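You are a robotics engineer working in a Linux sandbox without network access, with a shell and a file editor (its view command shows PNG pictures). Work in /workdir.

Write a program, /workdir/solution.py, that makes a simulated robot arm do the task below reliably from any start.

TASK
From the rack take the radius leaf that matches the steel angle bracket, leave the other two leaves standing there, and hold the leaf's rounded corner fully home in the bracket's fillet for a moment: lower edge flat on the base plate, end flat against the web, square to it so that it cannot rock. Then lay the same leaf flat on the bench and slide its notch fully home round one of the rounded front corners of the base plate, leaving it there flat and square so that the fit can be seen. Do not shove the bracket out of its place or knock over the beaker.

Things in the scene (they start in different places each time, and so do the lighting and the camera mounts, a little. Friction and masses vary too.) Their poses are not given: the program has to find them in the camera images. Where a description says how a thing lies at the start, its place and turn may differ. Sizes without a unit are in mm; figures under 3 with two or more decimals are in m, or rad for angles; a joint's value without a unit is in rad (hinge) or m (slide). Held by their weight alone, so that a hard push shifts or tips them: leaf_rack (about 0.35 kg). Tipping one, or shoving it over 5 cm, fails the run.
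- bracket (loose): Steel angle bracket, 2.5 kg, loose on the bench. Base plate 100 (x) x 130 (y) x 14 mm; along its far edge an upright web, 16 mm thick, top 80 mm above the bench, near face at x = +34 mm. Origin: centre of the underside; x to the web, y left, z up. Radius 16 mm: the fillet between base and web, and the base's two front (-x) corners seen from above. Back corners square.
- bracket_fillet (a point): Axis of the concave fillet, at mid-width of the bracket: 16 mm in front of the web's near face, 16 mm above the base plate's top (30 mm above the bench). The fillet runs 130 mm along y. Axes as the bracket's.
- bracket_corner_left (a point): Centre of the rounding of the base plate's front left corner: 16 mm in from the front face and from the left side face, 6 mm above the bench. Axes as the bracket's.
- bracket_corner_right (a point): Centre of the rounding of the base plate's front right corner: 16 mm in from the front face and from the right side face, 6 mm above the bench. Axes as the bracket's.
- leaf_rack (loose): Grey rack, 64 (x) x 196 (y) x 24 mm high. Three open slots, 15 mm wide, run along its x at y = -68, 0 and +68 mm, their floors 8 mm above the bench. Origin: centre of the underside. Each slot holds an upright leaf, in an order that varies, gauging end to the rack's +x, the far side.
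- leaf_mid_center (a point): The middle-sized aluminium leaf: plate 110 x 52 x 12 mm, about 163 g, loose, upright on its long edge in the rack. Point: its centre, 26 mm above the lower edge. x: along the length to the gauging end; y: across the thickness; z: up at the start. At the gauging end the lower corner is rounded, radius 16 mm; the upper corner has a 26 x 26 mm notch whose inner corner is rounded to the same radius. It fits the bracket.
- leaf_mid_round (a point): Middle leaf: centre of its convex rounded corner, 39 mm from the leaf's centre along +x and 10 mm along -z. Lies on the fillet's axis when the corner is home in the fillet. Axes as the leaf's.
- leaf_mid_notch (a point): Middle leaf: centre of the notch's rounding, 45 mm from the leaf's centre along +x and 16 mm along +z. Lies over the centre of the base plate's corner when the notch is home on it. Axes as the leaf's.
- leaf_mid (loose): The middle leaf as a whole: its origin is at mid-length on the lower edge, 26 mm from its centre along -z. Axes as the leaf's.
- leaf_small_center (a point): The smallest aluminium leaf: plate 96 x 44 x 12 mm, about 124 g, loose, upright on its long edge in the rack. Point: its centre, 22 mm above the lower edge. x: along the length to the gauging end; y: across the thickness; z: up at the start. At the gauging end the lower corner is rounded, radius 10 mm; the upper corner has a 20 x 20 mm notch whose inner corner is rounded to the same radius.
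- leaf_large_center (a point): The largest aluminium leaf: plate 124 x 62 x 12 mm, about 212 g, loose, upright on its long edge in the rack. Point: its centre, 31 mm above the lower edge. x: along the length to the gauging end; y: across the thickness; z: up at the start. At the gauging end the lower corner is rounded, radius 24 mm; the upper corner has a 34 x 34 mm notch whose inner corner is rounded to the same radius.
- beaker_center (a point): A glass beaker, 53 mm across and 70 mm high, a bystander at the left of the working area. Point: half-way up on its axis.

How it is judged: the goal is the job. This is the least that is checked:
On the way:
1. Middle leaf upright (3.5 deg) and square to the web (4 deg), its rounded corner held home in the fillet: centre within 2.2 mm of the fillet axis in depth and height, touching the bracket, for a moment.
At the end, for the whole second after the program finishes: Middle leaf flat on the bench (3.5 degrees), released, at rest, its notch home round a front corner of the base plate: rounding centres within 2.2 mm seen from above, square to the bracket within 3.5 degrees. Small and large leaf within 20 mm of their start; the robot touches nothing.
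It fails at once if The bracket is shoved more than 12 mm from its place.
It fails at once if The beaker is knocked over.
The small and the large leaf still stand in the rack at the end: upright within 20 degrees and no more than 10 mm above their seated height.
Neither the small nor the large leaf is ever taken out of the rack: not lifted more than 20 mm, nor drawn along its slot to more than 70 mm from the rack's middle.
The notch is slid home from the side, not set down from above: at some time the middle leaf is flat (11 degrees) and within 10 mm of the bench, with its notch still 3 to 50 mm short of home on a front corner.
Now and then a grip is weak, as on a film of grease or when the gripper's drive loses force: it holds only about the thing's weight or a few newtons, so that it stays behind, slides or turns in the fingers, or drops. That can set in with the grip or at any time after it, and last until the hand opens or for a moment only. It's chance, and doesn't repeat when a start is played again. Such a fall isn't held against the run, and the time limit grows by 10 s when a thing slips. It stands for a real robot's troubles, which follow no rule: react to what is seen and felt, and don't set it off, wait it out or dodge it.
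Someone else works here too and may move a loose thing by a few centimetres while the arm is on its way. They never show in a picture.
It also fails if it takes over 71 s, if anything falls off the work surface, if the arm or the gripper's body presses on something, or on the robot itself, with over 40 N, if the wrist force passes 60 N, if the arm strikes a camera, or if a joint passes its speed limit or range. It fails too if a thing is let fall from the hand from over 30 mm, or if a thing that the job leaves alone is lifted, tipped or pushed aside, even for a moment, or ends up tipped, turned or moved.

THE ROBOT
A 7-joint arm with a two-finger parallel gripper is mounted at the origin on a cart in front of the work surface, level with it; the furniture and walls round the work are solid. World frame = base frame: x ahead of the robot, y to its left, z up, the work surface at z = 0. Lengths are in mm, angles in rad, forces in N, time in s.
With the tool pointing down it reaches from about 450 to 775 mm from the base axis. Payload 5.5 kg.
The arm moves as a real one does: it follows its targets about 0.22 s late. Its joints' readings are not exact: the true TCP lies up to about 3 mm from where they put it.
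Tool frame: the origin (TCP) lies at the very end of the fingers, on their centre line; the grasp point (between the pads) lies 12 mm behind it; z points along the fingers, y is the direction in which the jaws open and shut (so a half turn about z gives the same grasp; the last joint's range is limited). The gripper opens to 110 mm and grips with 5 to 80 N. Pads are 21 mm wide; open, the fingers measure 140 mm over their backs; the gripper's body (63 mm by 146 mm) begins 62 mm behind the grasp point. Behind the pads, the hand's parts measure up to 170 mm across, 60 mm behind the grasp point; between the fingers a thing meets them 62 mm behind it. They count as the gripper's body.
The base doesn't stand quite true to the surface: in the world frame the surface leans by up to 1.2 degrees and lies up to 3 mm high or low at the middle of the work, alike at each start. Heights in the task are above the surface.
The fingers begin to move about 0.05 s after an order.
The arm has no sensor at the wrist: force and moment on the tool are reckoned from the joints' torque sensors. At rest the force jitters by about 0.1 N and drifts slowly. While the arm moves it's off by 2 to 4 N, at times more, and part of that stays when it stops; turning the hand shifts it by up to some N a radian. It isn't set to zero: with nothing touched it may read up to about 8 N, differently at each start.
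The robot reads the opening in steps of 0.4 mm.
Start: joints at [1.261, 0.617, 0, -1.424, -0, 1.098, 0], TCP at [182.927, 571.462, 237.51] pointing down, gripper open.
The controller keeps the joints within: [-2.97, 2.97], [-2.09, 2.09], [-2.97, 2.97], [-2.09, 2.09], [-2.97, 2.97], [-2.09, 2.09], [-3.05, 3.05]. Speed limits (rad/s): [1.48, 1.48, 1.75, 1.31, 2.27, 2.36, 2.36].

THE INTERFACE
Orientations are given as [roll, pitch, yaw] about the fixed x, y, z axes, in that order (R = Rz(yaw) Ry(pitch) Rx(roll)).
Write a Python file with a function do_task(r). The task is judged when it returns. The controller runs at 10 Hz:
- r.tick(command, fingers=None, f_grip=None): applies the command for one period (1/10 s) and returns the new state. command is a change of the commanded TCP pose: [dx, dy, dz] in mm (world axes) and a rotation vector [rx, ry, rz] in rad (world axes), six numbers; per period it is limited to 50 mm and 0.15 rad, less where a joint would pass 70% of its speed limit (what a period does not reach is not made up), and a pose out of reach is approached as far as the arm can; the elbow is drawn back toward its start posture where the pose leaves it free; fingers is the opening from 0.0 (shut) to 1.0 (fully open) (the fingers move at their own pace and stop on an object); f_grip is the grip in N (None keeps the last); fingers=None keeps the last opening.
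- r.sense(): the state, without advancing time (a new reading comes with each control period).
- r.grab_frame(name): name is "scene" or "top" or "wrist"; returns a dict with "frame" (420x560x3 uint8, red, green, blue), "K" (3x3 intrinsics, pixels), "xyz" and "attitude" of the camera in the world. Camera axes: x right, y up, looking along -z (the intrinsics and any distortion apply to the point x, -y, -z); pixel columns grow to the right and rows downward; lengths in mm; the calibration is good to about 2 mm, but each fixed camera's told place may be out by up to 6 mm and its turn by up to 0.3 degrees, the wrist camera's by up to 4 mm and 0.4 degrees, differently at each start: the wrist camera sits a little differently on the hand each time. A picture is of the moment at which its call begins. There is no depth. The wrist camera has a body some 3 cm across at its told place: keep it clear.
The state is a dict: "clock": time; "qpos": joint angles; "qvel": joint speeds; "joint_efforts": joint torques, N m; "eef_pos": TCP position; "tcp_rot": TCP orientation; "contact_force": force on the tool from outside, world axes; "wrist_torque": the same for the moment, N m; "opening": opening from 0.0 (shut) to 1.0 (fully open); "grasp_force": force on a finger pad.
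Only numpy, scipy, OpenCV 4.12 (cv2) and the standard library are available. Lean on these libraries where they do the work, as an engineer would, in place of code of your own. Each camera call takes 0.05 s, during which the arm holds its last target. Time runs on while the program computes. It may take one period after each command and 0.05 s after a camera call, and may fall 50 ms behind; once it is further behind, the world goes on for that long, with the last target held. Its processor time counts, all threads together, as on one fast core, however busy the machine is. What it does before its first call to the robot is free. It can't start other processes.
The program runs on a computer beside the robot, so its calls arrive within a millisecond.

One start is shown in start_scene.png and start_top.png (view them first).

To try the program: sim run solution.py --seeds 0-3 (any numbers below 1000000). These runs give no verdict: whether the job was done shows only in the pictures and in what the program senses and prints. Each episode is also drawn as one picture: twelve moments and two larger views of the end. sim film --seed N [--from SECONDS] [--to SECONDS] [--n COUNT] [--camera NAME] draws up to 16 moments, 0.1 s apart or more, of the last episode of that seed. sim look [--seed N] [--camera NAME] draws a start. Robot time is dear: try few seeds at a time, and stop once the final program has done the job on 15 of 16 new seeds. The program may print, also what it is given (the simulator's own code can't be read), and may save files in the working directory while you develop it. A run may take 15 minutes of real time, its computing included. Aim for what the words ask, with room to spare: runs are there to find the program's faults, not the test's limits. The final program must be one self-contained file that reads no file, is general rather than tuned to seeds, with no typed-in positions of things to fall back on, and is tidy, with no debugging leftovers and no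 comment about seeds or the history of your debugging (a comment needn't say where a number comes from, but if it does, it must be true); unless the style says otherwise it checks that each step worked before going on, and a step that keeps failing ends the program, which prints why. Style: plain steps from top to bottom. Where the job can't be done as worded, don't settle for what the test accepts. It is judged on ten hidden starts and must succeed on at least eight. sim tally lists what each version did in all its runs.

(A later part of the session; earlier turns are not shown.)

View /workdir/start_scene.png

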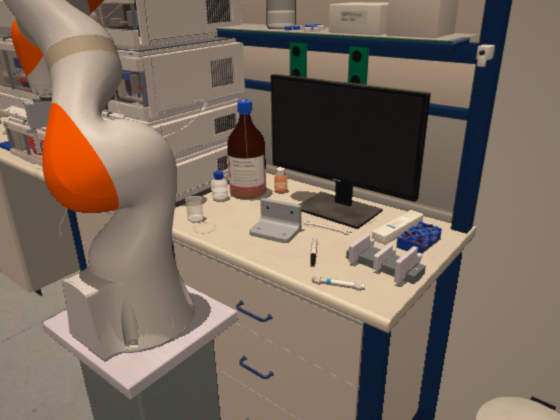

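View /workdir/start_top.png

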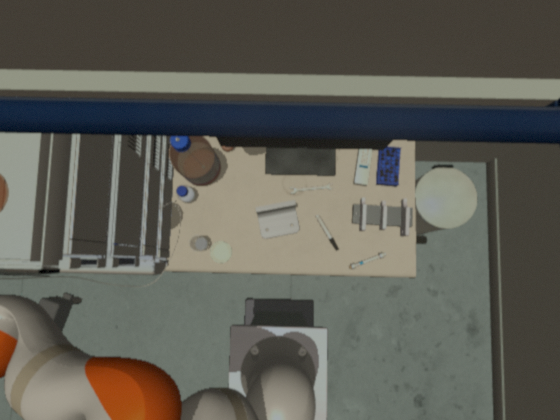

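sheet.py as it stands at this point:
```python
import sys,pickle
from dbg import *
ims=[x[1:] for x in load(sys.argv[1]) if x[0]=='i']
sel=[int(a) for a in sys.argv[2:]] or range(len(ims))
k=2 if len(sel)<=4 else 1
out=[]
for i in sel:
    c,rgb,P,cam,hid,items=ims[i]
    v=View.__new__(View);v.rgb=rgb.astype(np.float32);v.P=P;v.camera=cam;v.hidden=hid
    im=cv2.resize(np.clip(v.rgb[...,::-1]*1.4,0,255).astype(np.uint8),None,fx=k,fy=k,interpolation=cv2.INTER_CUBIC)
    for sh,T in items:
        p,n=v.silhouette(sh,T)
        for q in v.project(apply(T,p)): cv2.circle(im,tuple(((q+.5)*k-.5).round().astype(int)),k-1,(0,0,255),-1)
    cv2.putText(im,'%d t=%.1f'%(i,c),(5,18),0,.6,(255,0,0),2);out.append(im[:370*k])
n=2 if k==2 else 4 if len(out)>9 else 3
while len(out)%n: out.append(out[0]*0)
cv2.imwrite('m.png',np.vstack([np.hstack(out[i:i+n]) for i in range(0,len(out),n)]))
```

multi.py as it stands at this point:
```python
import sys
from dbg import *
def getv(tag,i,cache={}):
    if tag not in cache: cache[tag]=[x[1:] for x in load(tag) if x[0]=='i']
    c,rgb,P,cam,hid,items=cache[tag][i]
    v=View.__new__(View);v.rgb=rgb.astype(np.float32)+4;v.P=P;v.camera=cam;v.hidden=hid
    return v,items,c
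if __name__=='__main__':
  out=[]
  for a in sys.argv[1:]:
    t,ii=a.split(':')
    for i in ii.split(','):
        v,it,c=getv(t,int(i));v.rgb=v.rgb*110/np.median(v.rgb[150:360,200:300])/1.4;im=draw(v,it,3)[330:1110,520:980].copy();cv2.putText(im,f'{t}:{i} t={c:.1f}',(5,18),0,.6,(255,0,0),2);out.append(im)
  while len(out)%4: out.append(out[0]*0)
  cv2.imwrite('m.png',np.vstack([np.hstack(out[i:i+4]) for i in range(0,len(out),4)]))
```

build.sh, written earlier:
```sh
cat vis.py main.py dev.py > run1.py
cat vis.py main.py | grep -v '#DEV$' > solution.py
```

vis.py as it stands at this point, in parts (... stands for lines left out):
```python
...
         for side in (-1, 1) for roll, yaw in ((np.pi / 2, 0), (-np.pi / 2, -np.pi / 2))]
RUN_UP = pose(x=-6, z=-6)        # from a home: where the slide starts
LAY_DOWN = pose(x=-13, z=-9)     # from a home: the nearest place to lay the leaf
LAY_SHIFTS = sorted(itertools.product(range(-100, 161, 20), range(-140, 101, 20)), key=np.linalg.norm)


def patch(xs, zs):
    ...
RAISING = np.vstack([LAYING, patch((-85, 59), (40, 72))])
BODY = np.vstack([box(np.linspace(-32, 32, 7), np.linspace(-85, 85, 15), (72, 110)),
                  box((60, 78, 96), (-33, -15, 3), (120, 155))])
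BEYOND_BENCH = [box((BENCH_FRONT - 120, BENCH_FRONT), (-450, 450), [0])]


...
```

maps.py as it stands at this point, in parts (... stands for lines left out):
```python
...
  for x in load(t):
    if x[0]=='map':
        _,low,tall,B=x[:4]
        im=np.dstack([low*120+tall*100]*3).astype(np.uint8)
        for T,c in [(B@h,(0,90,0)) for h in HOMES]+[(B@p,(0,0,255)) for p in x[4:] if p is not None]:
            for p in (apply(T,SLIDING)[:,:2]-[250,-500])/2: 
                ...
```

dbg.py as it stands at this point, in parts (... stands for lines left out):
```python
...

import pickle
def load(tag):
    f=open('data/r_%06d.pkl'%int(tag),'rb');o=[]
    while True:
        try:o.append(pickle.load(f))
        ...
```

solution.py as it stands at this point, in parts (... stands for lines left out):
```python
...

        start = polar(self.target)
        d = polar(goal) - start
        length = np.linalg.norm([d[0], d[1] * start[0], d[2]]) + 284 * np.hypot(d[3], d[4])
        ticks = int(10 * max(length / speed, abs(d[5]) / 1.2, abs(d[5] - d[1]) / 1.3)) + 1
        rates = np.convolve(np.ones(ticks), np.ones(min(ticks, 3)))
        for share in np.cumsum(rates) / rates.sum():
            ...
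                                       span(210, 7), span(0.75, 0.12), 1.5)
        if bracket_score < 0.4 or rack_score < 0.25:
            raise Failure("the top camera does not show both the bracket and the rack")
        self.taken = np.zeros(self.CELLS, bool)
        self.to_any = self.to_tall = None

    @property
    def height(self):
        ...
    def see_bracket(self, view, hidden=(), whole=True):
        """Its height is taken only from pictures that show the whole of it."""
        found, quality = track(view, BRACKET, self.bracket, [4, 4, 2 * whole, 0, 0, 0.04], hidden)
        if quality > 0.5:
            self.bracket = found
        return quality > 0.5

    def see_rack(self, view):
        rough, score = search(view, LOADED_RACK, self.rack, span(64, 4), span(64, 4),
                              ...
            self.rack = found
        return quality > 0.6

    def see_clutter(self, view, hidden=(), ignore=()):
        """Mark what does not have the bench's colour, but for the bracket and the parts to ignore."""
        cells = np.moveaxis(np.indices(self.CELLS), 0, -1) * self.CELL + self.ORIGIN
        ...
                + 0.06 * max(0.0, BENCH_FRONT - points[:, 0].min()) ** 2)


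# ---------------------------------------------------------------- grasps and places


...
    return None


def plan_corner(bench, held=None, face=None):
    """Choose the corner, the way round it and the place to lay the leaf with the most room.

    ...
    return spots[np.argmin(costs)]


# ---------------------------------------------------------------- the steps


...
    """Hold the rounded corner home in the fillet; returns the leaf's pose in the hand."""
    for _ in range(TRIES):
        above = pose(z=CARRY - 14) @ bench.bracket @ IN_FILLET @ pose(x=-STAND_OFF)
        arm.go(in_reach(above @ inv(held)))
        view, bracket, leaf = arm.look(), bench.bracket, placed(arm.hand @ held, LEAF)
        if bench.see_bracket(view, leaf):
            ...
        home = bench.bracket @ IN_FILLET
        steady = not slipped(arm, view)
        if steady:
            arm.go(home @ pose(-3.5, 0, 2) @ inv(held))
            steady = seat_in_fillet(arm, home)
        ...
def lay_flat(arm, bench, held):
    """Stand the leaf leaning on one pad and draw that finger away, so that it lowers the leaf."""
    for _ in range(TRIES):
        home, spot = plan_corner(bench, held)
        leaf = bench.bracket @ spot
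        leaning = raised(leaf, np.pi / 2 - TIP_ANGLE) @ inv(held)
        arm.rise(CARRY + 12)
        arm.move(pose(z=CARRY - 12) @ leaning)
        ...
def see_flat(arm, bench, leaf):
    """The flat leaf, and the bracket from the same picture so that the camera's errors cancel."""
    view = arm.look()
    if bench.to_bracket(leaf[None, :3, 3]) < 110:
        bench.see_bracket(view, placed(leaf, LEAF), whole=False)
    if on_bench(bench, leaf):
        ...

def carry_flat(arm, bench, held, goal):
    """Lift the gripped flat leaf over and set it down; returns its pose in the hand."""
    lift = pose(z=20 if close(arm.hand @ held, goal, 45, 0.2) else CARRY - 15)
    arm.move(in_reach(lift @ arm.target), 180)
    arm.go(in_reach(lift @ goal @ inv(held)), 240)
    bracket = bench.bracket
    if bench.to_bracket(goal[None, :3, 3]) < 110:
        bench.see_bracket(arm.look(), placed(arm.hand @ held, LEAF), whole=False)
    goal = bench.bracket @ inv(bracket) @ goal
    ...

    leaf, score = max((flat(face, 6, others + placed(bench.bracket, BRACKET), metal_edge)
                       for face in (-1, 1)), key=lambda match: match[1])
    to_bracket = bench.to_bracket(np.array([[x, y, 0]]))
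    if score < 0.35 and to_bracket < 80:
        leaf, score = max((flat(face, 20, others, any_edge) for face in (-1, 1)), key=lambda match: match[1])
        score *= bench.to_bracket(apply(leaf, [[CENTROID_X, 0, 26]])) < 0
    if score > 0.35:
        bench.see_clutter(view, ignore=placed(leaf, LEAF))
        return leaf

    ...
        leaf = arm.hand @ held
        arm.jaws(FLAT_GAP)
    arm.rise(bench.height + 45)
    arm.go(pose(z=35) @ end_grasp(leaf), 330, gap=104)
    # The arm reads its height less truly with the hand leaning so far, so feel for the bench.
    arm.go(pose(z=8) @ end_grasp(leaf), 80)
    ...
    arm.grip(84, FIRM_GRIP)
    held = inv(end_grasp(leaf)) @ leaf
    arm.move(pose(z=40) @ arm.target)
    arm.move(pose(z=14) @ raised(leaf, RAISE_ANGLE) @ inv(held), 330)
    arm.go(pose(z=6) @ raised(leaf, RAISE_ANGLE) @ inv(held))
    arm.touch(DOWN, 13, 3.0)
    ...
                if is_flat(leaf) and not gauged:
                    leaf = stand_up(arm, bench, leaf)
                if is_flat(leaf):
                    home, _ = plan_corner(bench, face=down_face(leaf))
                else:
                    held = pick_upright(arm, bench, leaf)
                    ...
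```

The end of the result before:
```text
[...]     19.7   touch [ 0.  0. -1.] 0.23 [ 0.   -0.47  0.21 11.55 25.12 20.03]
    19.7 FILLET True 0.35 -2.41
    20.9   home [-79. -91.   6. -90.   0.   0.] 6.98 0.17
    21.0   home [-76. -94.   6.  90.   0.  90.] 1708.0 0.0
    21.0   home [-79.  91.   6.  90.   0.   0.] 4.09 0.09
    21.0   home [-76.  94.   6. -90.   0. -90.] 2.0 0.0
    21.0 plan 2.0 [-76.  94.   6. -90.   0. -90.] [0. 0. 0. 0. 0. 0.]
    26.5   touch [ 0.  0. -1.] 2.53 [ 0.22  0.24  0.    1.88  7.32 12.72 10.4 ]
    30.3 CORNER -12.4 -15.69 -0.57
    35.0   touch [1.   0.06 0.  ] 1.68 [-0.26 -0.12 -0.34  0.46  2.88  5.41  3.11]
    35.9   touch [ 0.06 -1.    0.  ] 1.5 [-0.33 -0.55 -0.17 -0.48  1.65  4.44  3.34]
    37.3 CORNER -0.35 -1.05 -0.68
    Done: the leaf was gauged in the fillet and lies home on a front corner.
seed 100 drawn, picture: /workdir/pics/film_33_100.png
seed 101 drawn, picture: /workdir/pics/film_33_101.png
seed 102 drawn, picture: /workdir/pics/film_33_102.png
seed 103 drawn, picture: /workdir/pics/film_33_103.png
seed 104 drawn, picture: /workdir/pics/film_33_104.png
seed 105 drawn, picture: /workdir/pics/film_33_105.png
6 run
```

```bash
cd /workdir; sed -n '/seed 101: ran/,/Done/p' o.txt | grep 'track\|plan\|touch'; python3 maps.py 48433; python3 sheet.py 48433; sim film --seed 101 --from 21 --to 29 --n 12 --camera top
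```

View /workdir/m.png

View /workdir/m2.png

```text
    4.3 track 7 [455.5   59.63  -0.79   0.     0.     0.58] 0.74
    12.8 track 7 [457.28  58.81  -0.8    0.     0.     0.63] 0.97
    14.2 track 7 [457.86  58.17  -0.07   0.     0.     0.49] 0.94
    16.4   touch [ 0.  0. -1.] 3.92 [ 1.06  1.21  1.3   1.29 11.81 25.42 19.84]
    18.3   touch [1.   0.01 0.  ] 3.55 [-0.03 -0.33  0.16  1.73  4.25  6.08  3.76]
    18.8   touch [ 0.  0. -1.] 0.19 [ 0.   -0.68  0.08 13.37 25.23 20.08]
    19.7 track 7 [457.78  58.12  -0.07   0.     0.     0.47] 0.94
    20.1 plan 381.52 [-79.  91.   6.  90.   0.   0.] [140.   0. -60.   0.   0.   0.]
    23.0 track 7 [457.79  57.53  -0.07   0.     0.     0.83] 0.94
    24.8   touch [ 0.  0. -1.] 1.31 [ 0.02  0.01 -0.1   0.06  4.29 11.89  5.5 ]
    28.8 track 7 [448.82  29.39  -0.07   0.     0.   -14.61] 0.79
    28.8 track 7 [503.18 223.58   5.82  90.     0.     0.88] 0.93
    30.8 track 7 [503.47 223.76   6.12  90.     0.     0.92] 0.71
    33.0 track 7 [450.51  30.92  -0.07   0.     0.   -14.59] 0.83
    36.1   touch [ 0.  0. -1.] 4.07 [ 0.64  0.65  0.44  0.51 11.69 22.33 18.66]
    36.4 track 7 [450.88  30.44  -0.07   0.     0.   -14.63] 1.0
    36.5 track 7 [392.94 145.78   6.13  90.     0.   -14.54] 0.6
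    37.1 track 7 [450.86  30.36  -0.07   0.     0.   -14.65] 1.0
    37.1 track 7 [394.49 143.52   5.97  90.    -0.   -14.69] 0.64
    37.7 track 7 [450.89  30.4   -0.07   0.     0.   -14.7 ] 1.0
    37.8 track 7 [396.1  140.82   5.88  90.     0.   -14.8 ] 0.64
    38.8   touch [-0.25 -0.97  0.  ] 1.85 [-0.04 -0.22 -0.4  -0.34  3.15  4.92  3.6 ]
    39.8   touch [ 0.97 -0.25  0.  ] 1.61 [-0.24 -0.27 -0.31 -0.54  2.94  4.94  3.02]
    41.2 track 7 [450.69  30.57  -0.07   0.     0.   -14.66] 0.88
    41.2 track 7 [396.89 139.03   5.52  90.     0.05 -14.67] 0.86
picture: /workdir/pics/part_5_101.png
```

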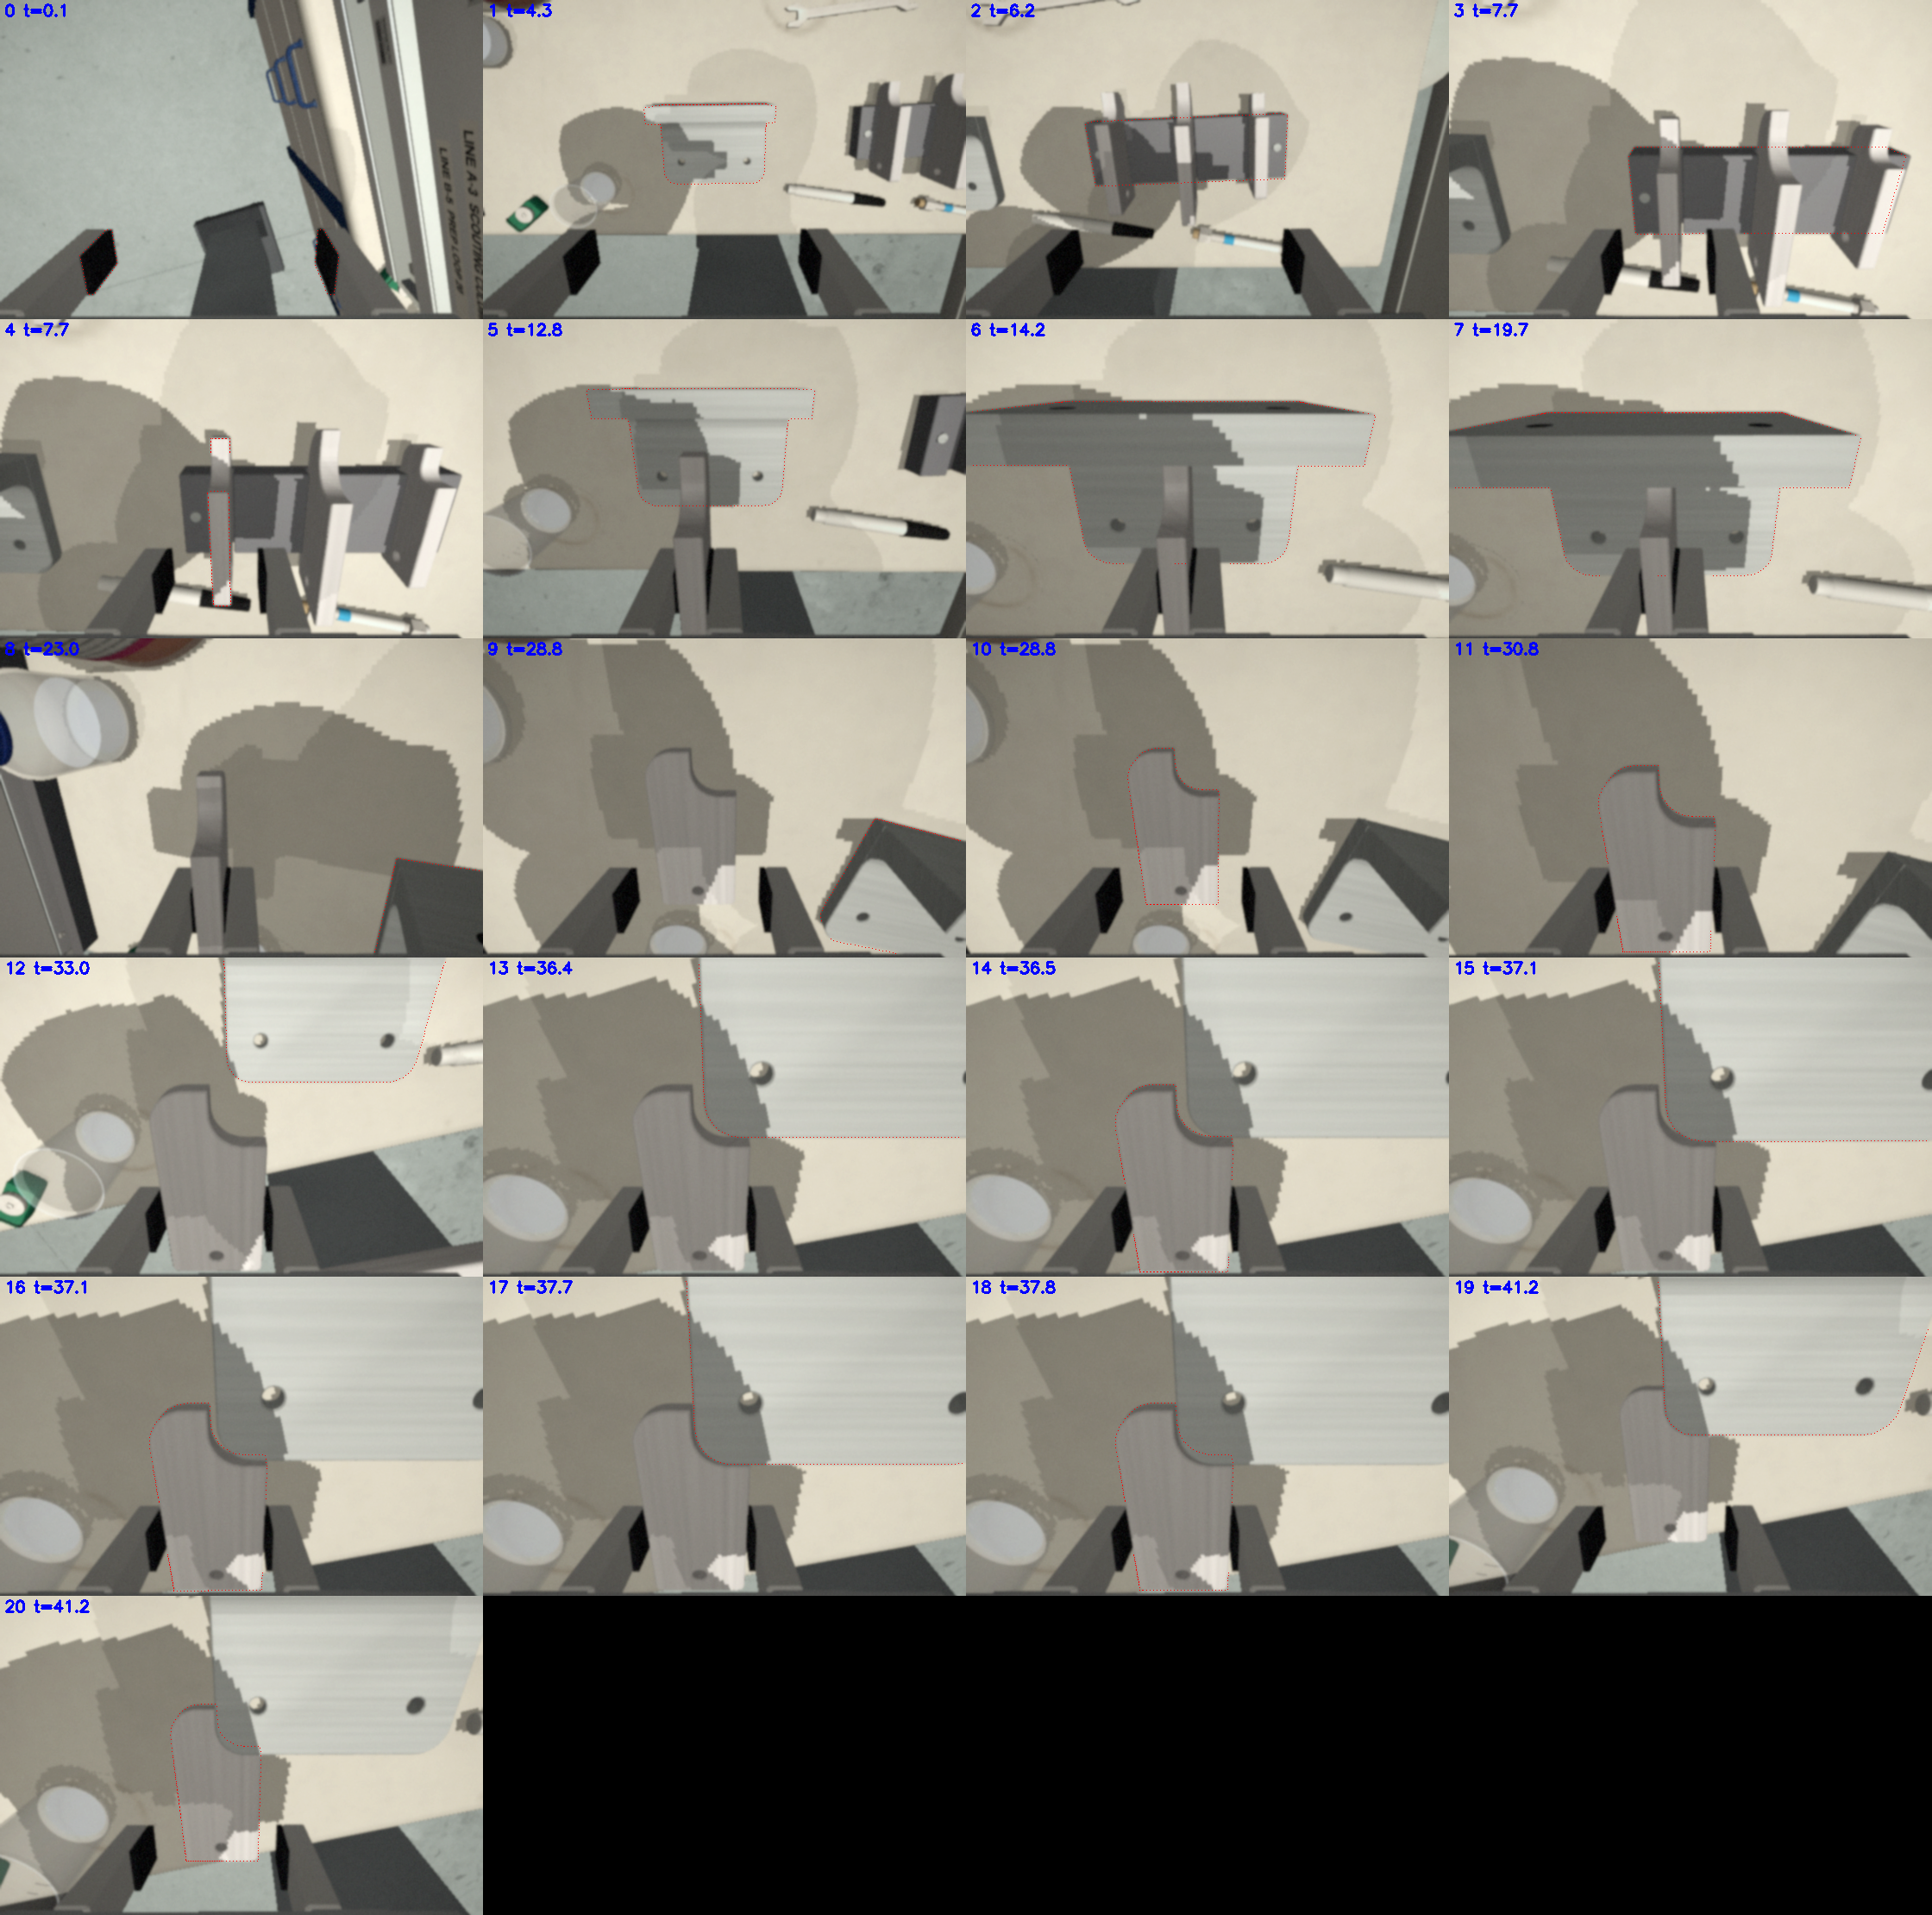

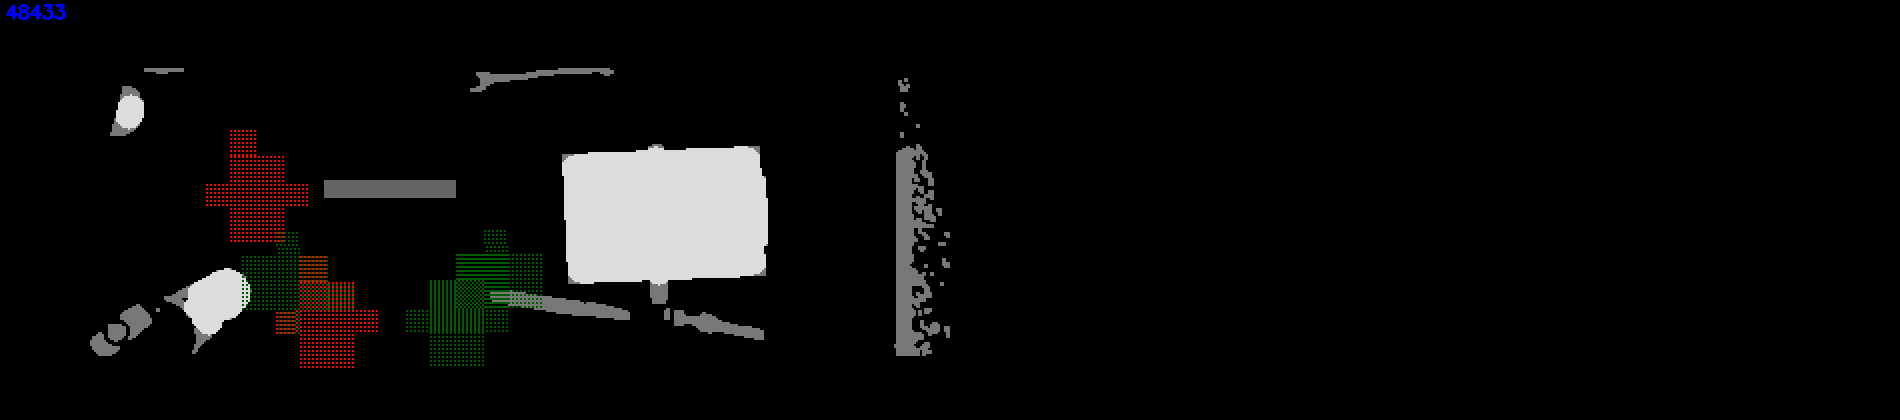

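```bash
cd /workdir; python3 - <<'E'
s=open('vis.py').read()
a=s.index("BODY = ");b=s.index("BEYOND_BENCH")
s=s[:a]+'''BODY = np.vstack([box(np.linspace(-32, 32, 7), (-85, 85), np.linspace(72, 150, 8)),
                  box((-32, 32), np.linspace(-85, 85, 17), np.linspace(72, 150, 8)),
                  box((-16, 0, 16), np.linspace(-75, 75, 13), [72]),
                  box((-11, 0, 11), (-52, -39, 39, 52), np.linspace(25, 61, 4)),
                  box((60, 72, 84, 96), (-33, -21, -9, 3), (120, 137, 155))])
'''+s[b:]
s=s.replace("LAY_SHIFTS = sorted(itertools.product(range(-100, 161, 20), range(-140, 101, 20)), key=np.linalg.norm)\n","")
open('vis.py','w').write(s)

s=open('main.py').read()
s=s.replace("self.taken = np.zeros(self.CELLS, bool)","self.taken = np.ones(self.CELLS, bool)")
a=s.index("    def see_clutter");b=s.index("# ---------------------------------------------------------------- grasps and places")
s=s[:a]+'''    def see_clutter(self, view, hidden=()):
        """Mark what does not have the bench's colour. What has never been seen stays marked."""
        flat = np.moveaxis(np.indices(self.CELLS), 0, -1) * self.CELL + self.ORIGIN
        cells = np.dstack([flat, np.full(self.CELLS, self.height)])
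        pixels = view.project(cells)
        shown = 1 - view.mask([*view.hidden, *hidden, *placed(self.bracket, BRACKET)], 4)
        shown[[0, -1]] = shown[:, [0, -1]] = 0
        beyond = cells[..., 0] < BENCH_FRONT
        shown = (view.sample(shown, pixels) > 0) & ~beyond
        blue = view.sample(cv2.GaussianBlur(blueness(view.rgb), (0, 0), 1.5), pixels)[shown]
        bright = view.sample(view.rgb[..., 1], pixels)[shown]
        blue -= np.median(blue)
        self.taken[shown] = (blue > 0.017) | (blue < -0.08) | (bright < 0.25 * np.median(bright))
        self.taken[beyond | (~shown & (self.to_plate(cells) < 10))] = False

    def measure_room(self):
        """For each cell, the distance to anything, and to anything wide enough to be tall."""
        low = cv2.morphologyEx(self.taken.astype(np.uint8), cv2.MORPH_OPEN, np.ones((2, 2)))
        rack = self.cell(apply(self.rack, box((-64, 64), (-98, 98), [0])))
        cv2.fillConvexPoly(low, cv2.convexHull(rack[:, ::-1].copy()), 1)
        tall = cv2.morphologyEx(low, cv2.MORPH_OPEN, cv2.getStructuringElement(cv2.MORPH_ELLIPSE, (15, 15)))
        self.dbg = low, tall, self.bracket  #DEV
        self.to_any, self.to_tall = (self.CELL * cv2.distanceTransform(1 - mask, cv2.DIST_L2, 5)
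                                     for mask in (low, tall))

    def cell(self, points):
        cells = np.round((points[:, :2] - self.ORIGIN) / self.CELL)
        return np.clip(cells, 0, np.array(self.CELLS) - 1).astype(np.int32)

    def to_plate(self, points):
        """How far each point is from the bracket, seen from above; negative over it."""
        return (np.abs(apply(inv(self.bracket), points)[..., :2]) - (50, 65)).max(-1)

    def leaf_cost(self, leaf, footprint):
        """How crowded a flat leaf and the fingers beside it would be here."""
        if apply(leaf, [CENTROID_X, 0, 26])[0] < BENCH_FRONT + 12:
            return np.inf
        points = apply(leaf, footprint)
        overhang = max(0.0, BENCH_FRONT - points[:, 0].min())
        return tightness(self.to_any[tuple(self.cell(points).T)]) + 0.06 * overhang ** 2

    def hand_cost(self, hands):
        """How near the hand would come to the web and to other tall things in these poses."""
        body = np.vstack([apply(hand, BODY) for hand in hands])
        to_web = (np.abs(apply(inv(self.bracket), body) - (42, 0, 0)) - (8, 65, 80)).max(1).min()
        if to_web < 5 or not all(map(reachable, hands)):
            return np.inf
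        among_bottles = (body[:, 0] > 540) & (body[:, 1] > 190)
        body = body[(body[:, 2] < self.height + 74) | among_bottles]
        return 3 * tightness(self.to_tall[tuple(self.cell(body).T)]) + max(0.0, 10 - to_web) ** 2


def tightness(distances):
    return 2 * max(0.0, 12 - distances.min(initial=12)) ** 2 + 20 * np.sum(distances < 2)


'''+s[b:]
a=s.index("def plan_corner");b=s.index("# ---------------------------------------------------------------- the steps")
s=s[:a]+'''def corner_cost(bench, home):
    """How awkward it is to slide the leaf home this way."""
    slide = [bench.bracket @ home, bench.bracket @ home @ RUN_UP]
    lean = least_lean(flat_grasp, slide)
    if lean is None:
        return np.inf
    return (max(bench.leaf_cost(leaf, SLIDING) for leaf in slide) + 40 * abs(lean)
            + bench.hand_cost([flat_grasp(leaf, lean) for leaf in slide]))


def choose_corner(bench, faces=(-1, 1)):
    """The ways round a corner that are open to a leaf on these faces, as (cost, home), best first."""
    bench.measure_room()
    homes = [(corner_cost(bench, home), home) for home in HOMES if down_face(home) in faces]
    log('homes', np.array([h[0] for h in homes]))  #DEV
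    homes = sorted((option for option in homes if option[0] < NO_ROOM), key=lambda option: option[0])
    if not homes:
        _w(('map', *bench.dbg))  #DEV
        raise Failure("neither front corner of the bracket is free and within reach")
    return homes


def best_spot(bench, spots, footprint, hand_poses, bound):
    """Of (cost, pose) pairs for a flat leaf, the cheapest once its crowding is added, if under bound."""
    best = None
    for cost, spot in sorted(spots, key=lambda option: option[0]):
        if cost >= bound:
            break
        cost += bench.leaf_cost(spot, footprint)
        if cost < bound and bench.to_plate(apply(spot, footprint)).min() > 3:
            hands = hand_poses(spot)
            cost += bench.hand_cost(hands) if hands else np.inf
            if cost < bound:
                bound, best = cost, spot
    return bound, best


def open_spots(bench, face, turn, near):
    """Places all over the working area for a flat leaf, turned by this much from the arm's direction."""
    return [(40 + 0.1 * np.hypot(x - near[0], y - near[1]),
             lying(x, y, bench.height + 6, np.arctan2(y, x) + turn, face))
            for x in range(400, 581, 20) for y in range(-300, 241, 20)]


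def plan_laying(bench, held):
    """The way round a corner (in the bracket's frame), and where to lay the leaf for it."""
    def hand_poses(spot):
        lean = least_lean(flat_grasp, [spot, goal, goal @ RUN_UP])
        if lean is None:
            return []
        leaning = raised(spot, np.pi / 2 - TIP_ANGLE) @ inv(held)
        return [flat_grasp(spot, lean),
                *(pose(*(way * (LOWERING * spot[:3, 2] + 3 * DOWN))) @ leaning for way in (0, 0.5, 1))]

    bound, plan = NO_ROOM, None
    for cost, home in choose_corner(bench):
        goal, face = bench.bracket @ home, down_face(home)
        spots = [(3 * np.hypot(dx, dz) ** 0.5, goal @ LAY_DOWN @ pose(x=dx, z=dz))
                 for dx in range(-80, 81, 20) for dz in range(-80, 81, 20)]
        total, spot = best_spot(bench, spots, LAYING, hand_poses, bound - cost)
        if total > 45:
            spots = [option for turn in (0, -face * np.pi / 2)
                     for option in open_spots(bench, face, turn, goal[:2, 3])]
            total, farther = best_spot(bench, spots, LAYING, hand_poses, total)
            spot = spot if farther is None else farther
        if spot is not None:
            bound, plan = cost + total, (home, spot)
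    if plan is None:
        raise Failure("there is no room to lay the leaf down")
    _w(('map', *bench.dbg, plan[0], inv(bench.bracket) @ plan[1])); log('plan', bound, plan[0], inv(bench.bracket @ plan[0] @ LAY_DOWN) @ plan[1])  #DEV
    return plan


def plan_raising(bench, leaf):
    """The nearest place with room to stand a flat leaf up; its own place, if that will do."""
    def hand_poses(spot):
        hands = [end_grasp(spot), raised(spot, RAISE_ANGLE) @ inv(spot) @ end_grasp(spot),
                 upright_grasp(raised(spot, np.pi / 2), 0)]
        elbow_clear = max(wrist(hand)[1] for hand in hands) < 250
        return hands if elbow_clear and abs(heading(spot)) < 1.0 else []

    bench.measure_room()
    spots = [(-60.0, leaf), *open_spots(bench, down_face(leaf), 0, leaf[:2, 3])]
    cost, spot = best_spot(bench, spots, RAISING, hand_poses, NO_ROOM / 2)
    log('raise at', cost, spot)  #DEV
    if spot is None:
        raise Failure("there is no room to stand the fallen leaf up")
    return spot


'''+s[b:]
s=s.replace('''        home, spot = plan_corner(bench, held)
        leaf = bench.bracket @ spot
''','''        home, leaf = plan_laying(bench, held)
''').replace("home, _ = plan_corner(bench, face=down_face(leaf))","_, home = choose_corner(bench, [down_face(leaf)])[0]")
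s=s.replace("bench.to_bracket(leaf[None, :3, 3])","bench.to_plate(leaf[:3, 3])").replace("bench.to_bracket(goal[None, :3, 3])","bench.to_plate(goal[:3, 3])").replace("to_bracket = bench.to_bracket(np.array([[x, y, 0]]))","to_bracket = bench.to_plate([x, y, 0])").replace("bench.to_bracket(apply(leaf, [[CENTROID_X, 0, 26]]))","bench.to_plate(apply(leaf, [CENTROID_X, 0, 26]))")
s=s.replace("bench.see_clutter(view, ignore=placed(leaf, LEAF))","bench.see_clutter(view, placed(leaf, LEAF))")
s=s.replace("abs(d[5] - d[1]) / 1.3))","abs(d[5] - d[1]) / 1.3, tilt / 0.6))").replace("        length = np.linalg.norm([d[0], d[1] * start[0], d[2]]) + 284 * np.hypot(d[3], d[4])","        tilt = np.hypot(d[3], d[4])\n        length = np.linalg.norm([d[0], d[1] * start[0], d[2]]) + 284 * tilt")
s=s.replace("else CARRY - 15)","else CARRY - 8)").replace(", 330, gap=104",", gap=104").replace("inv(held), 330)","inv(held))")
s=s.replace('''        if quality > 0.5:
            self.bracket = found''','''        if quality > 0.5:
            if self.sighted and not close(found, self.bracket, 8, 0.1):
                print("The bracket is no longer where it was.")
            self.bracket, self.sighted = found, True''').replace("        self.to_any = self.to_tall = None\n","        self.sighted = False\n        self.to_any = self.to_tall = None\n")
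open('main.py','w').write(s)
s=open('maps.py').read().replace("low*120+tall*100","np.maximum(low*120,tall*220)");open('maps.py','w').write(s)
E
sh build.sh
cat > replan.py <<'E'
# offline: rebuild maps from recorded frames and replan
import sys,time,pickle
from multi import getv,load
exec(open('vis.py').read()+open('main.py').read())
from dbg import st
T0=None
def log(*a): print('   ',*[st(x) if isinstance(x,np.ndarray) and x.shape==(4,4) else x for x in a])
def show(*a): pass
for t in map(int,sys.argv[1:]):
    f=open('data/r_%06d.pkl'%(t+100000),'wb')
    _w=lambda x:(pickle.dump(x,f),f.flush())
    ims=[x for x in load(t) if x[0]=='i']
    b=Bench.__new__(Bench);b.taken=np.ones(b.CELLS,bool);n=0;nr=0
    for i,x in enumerate(ims):
        sh,T=x[-1][0] if x[-1] else ([],None)
        v,_,c=getv(t,i);v.__class__=View
        if len(sh)==7 and sh[0].max()>60 and abs(T[2,2])>.9 and n<3:
            b.bracket=T;n+=1
            if n==1:b.see_clutter(v)
            if n==2:
                L=b.bracket@IN_FILLET@pose(-10,0,86);b.see_clutter(v,placed(L,LEAF))
        if len(sh)==1:
            b.rack=T;nr+=1
            if nr==1:b.see_clutter(v)
    lean=least_lean(upright_grasp,[b.bracket@IN_FILLET@pose(x=-30)]);held=inv(upright_grasp(np.eye(4),lean))
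    print(t,st(b.bracket));t0=time.time()
    try: plan_laying(b,held)
    except Failure as e: print(e)
    print('    t',time.time()-t0)
E
T="48433 64645 17185 57303 48264 55285 3688 4409 58184 45771"; python3 replan.py $T; python3 maps.py $(for t in $T; do echo $((t+100000)); done)
```

View /workdir/m2.png

```text
48433 [457.86  58.17  -0.07   0.     0.     0.49]
    homes [ 221.82 1718.47 1364.43  957.  ]
there is no room to lay the leaf down
    t 0.11483621597290039
64645 [423.32 171.45  -0.62   0.     0.    15.77]
    homes [ 68.82 658.47    inf    inf]
    plan 124.38580149275667 [-79. -91.   6. -90.   0.   0.] [ 105.72   -0.   -129.8    -0.     18.06   -0.  ]
    t 0.05501127243041992
17185 [437.87 177.05  -0.68   0.     0.    35.75]
    homes [1071.49  137.       inf     inf]
    plan 152.95488769083505 [-76. -94.   6.  90.   0.  90.] [-20.   0.  20.  -0.   0.   0.]
    t 0.008163213729858398
57303 [440.77 130.09   0.37   0.     0.     9.96]
    homes [  37.79 2442.47     inf   26.38]
    plan 227.74578248644804 [-76.  94.   6. -90.   0. -90.] [-0.  0.  0.  0.  0.  0.]
    t 0.10367417335510254
48264 [504.77   3.71   0.8    0.     0.   -18.77]
    homes [1774.98  357.    448.     55.2 ]
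    plan 74.17278171418411 [-76.  94.   6. -90.   0. -90.] [  0.   0. -40.   0.   0.  -0.]
    t 0.011867523193359375
55285 [468.48  33.66   0.36   0.     0.   -18.3 ]
    homes [53.86   inf  0.   29.64]
    plan 30.0 [-79.  91.   6.  90.   0.   0.] [ 80.  -0. -60.   0.   0.  -0.]
    t 0.023862123489379883
3688 [476.82   9.86   0.62   0.     0.     0.48]
    homes [1574.98    9.    754.98  209.  ]
    plan 22.756555777500942 [-76. -94.   6.  90.   0.  90.] [-20.   0.   0.   0.   0.  -0.]
    t 0.009630203247070312
4409 [491.08  72.23   0.03   0.     0.   -15.94]
    homes [334.98    inf   0.     9.  ]
    plan 9.0 [-76.  94.   6. -90.   0. -90.] [ 0.  0.  0.  0.  0. -0.]
    t 0.018280982971191406
58184 [473.92  71.98   0.1    0.     0.     3.12]
    homes [   6.98 1697.      4.09    9.  ]
    plan 8.999999999999915 [-76.  94.   6. -90.   0. -90.] [-0.  0.  0.  0.  0.  0.]
    t 0.03825736045837402
45771 [419.01 238.51  -1.36   0.     0.    38.8 ]
    homes [3835.49 2721.       inf     inf]
neither front corner of the bracket is free and within reach
    t 0.005003929138183594
```

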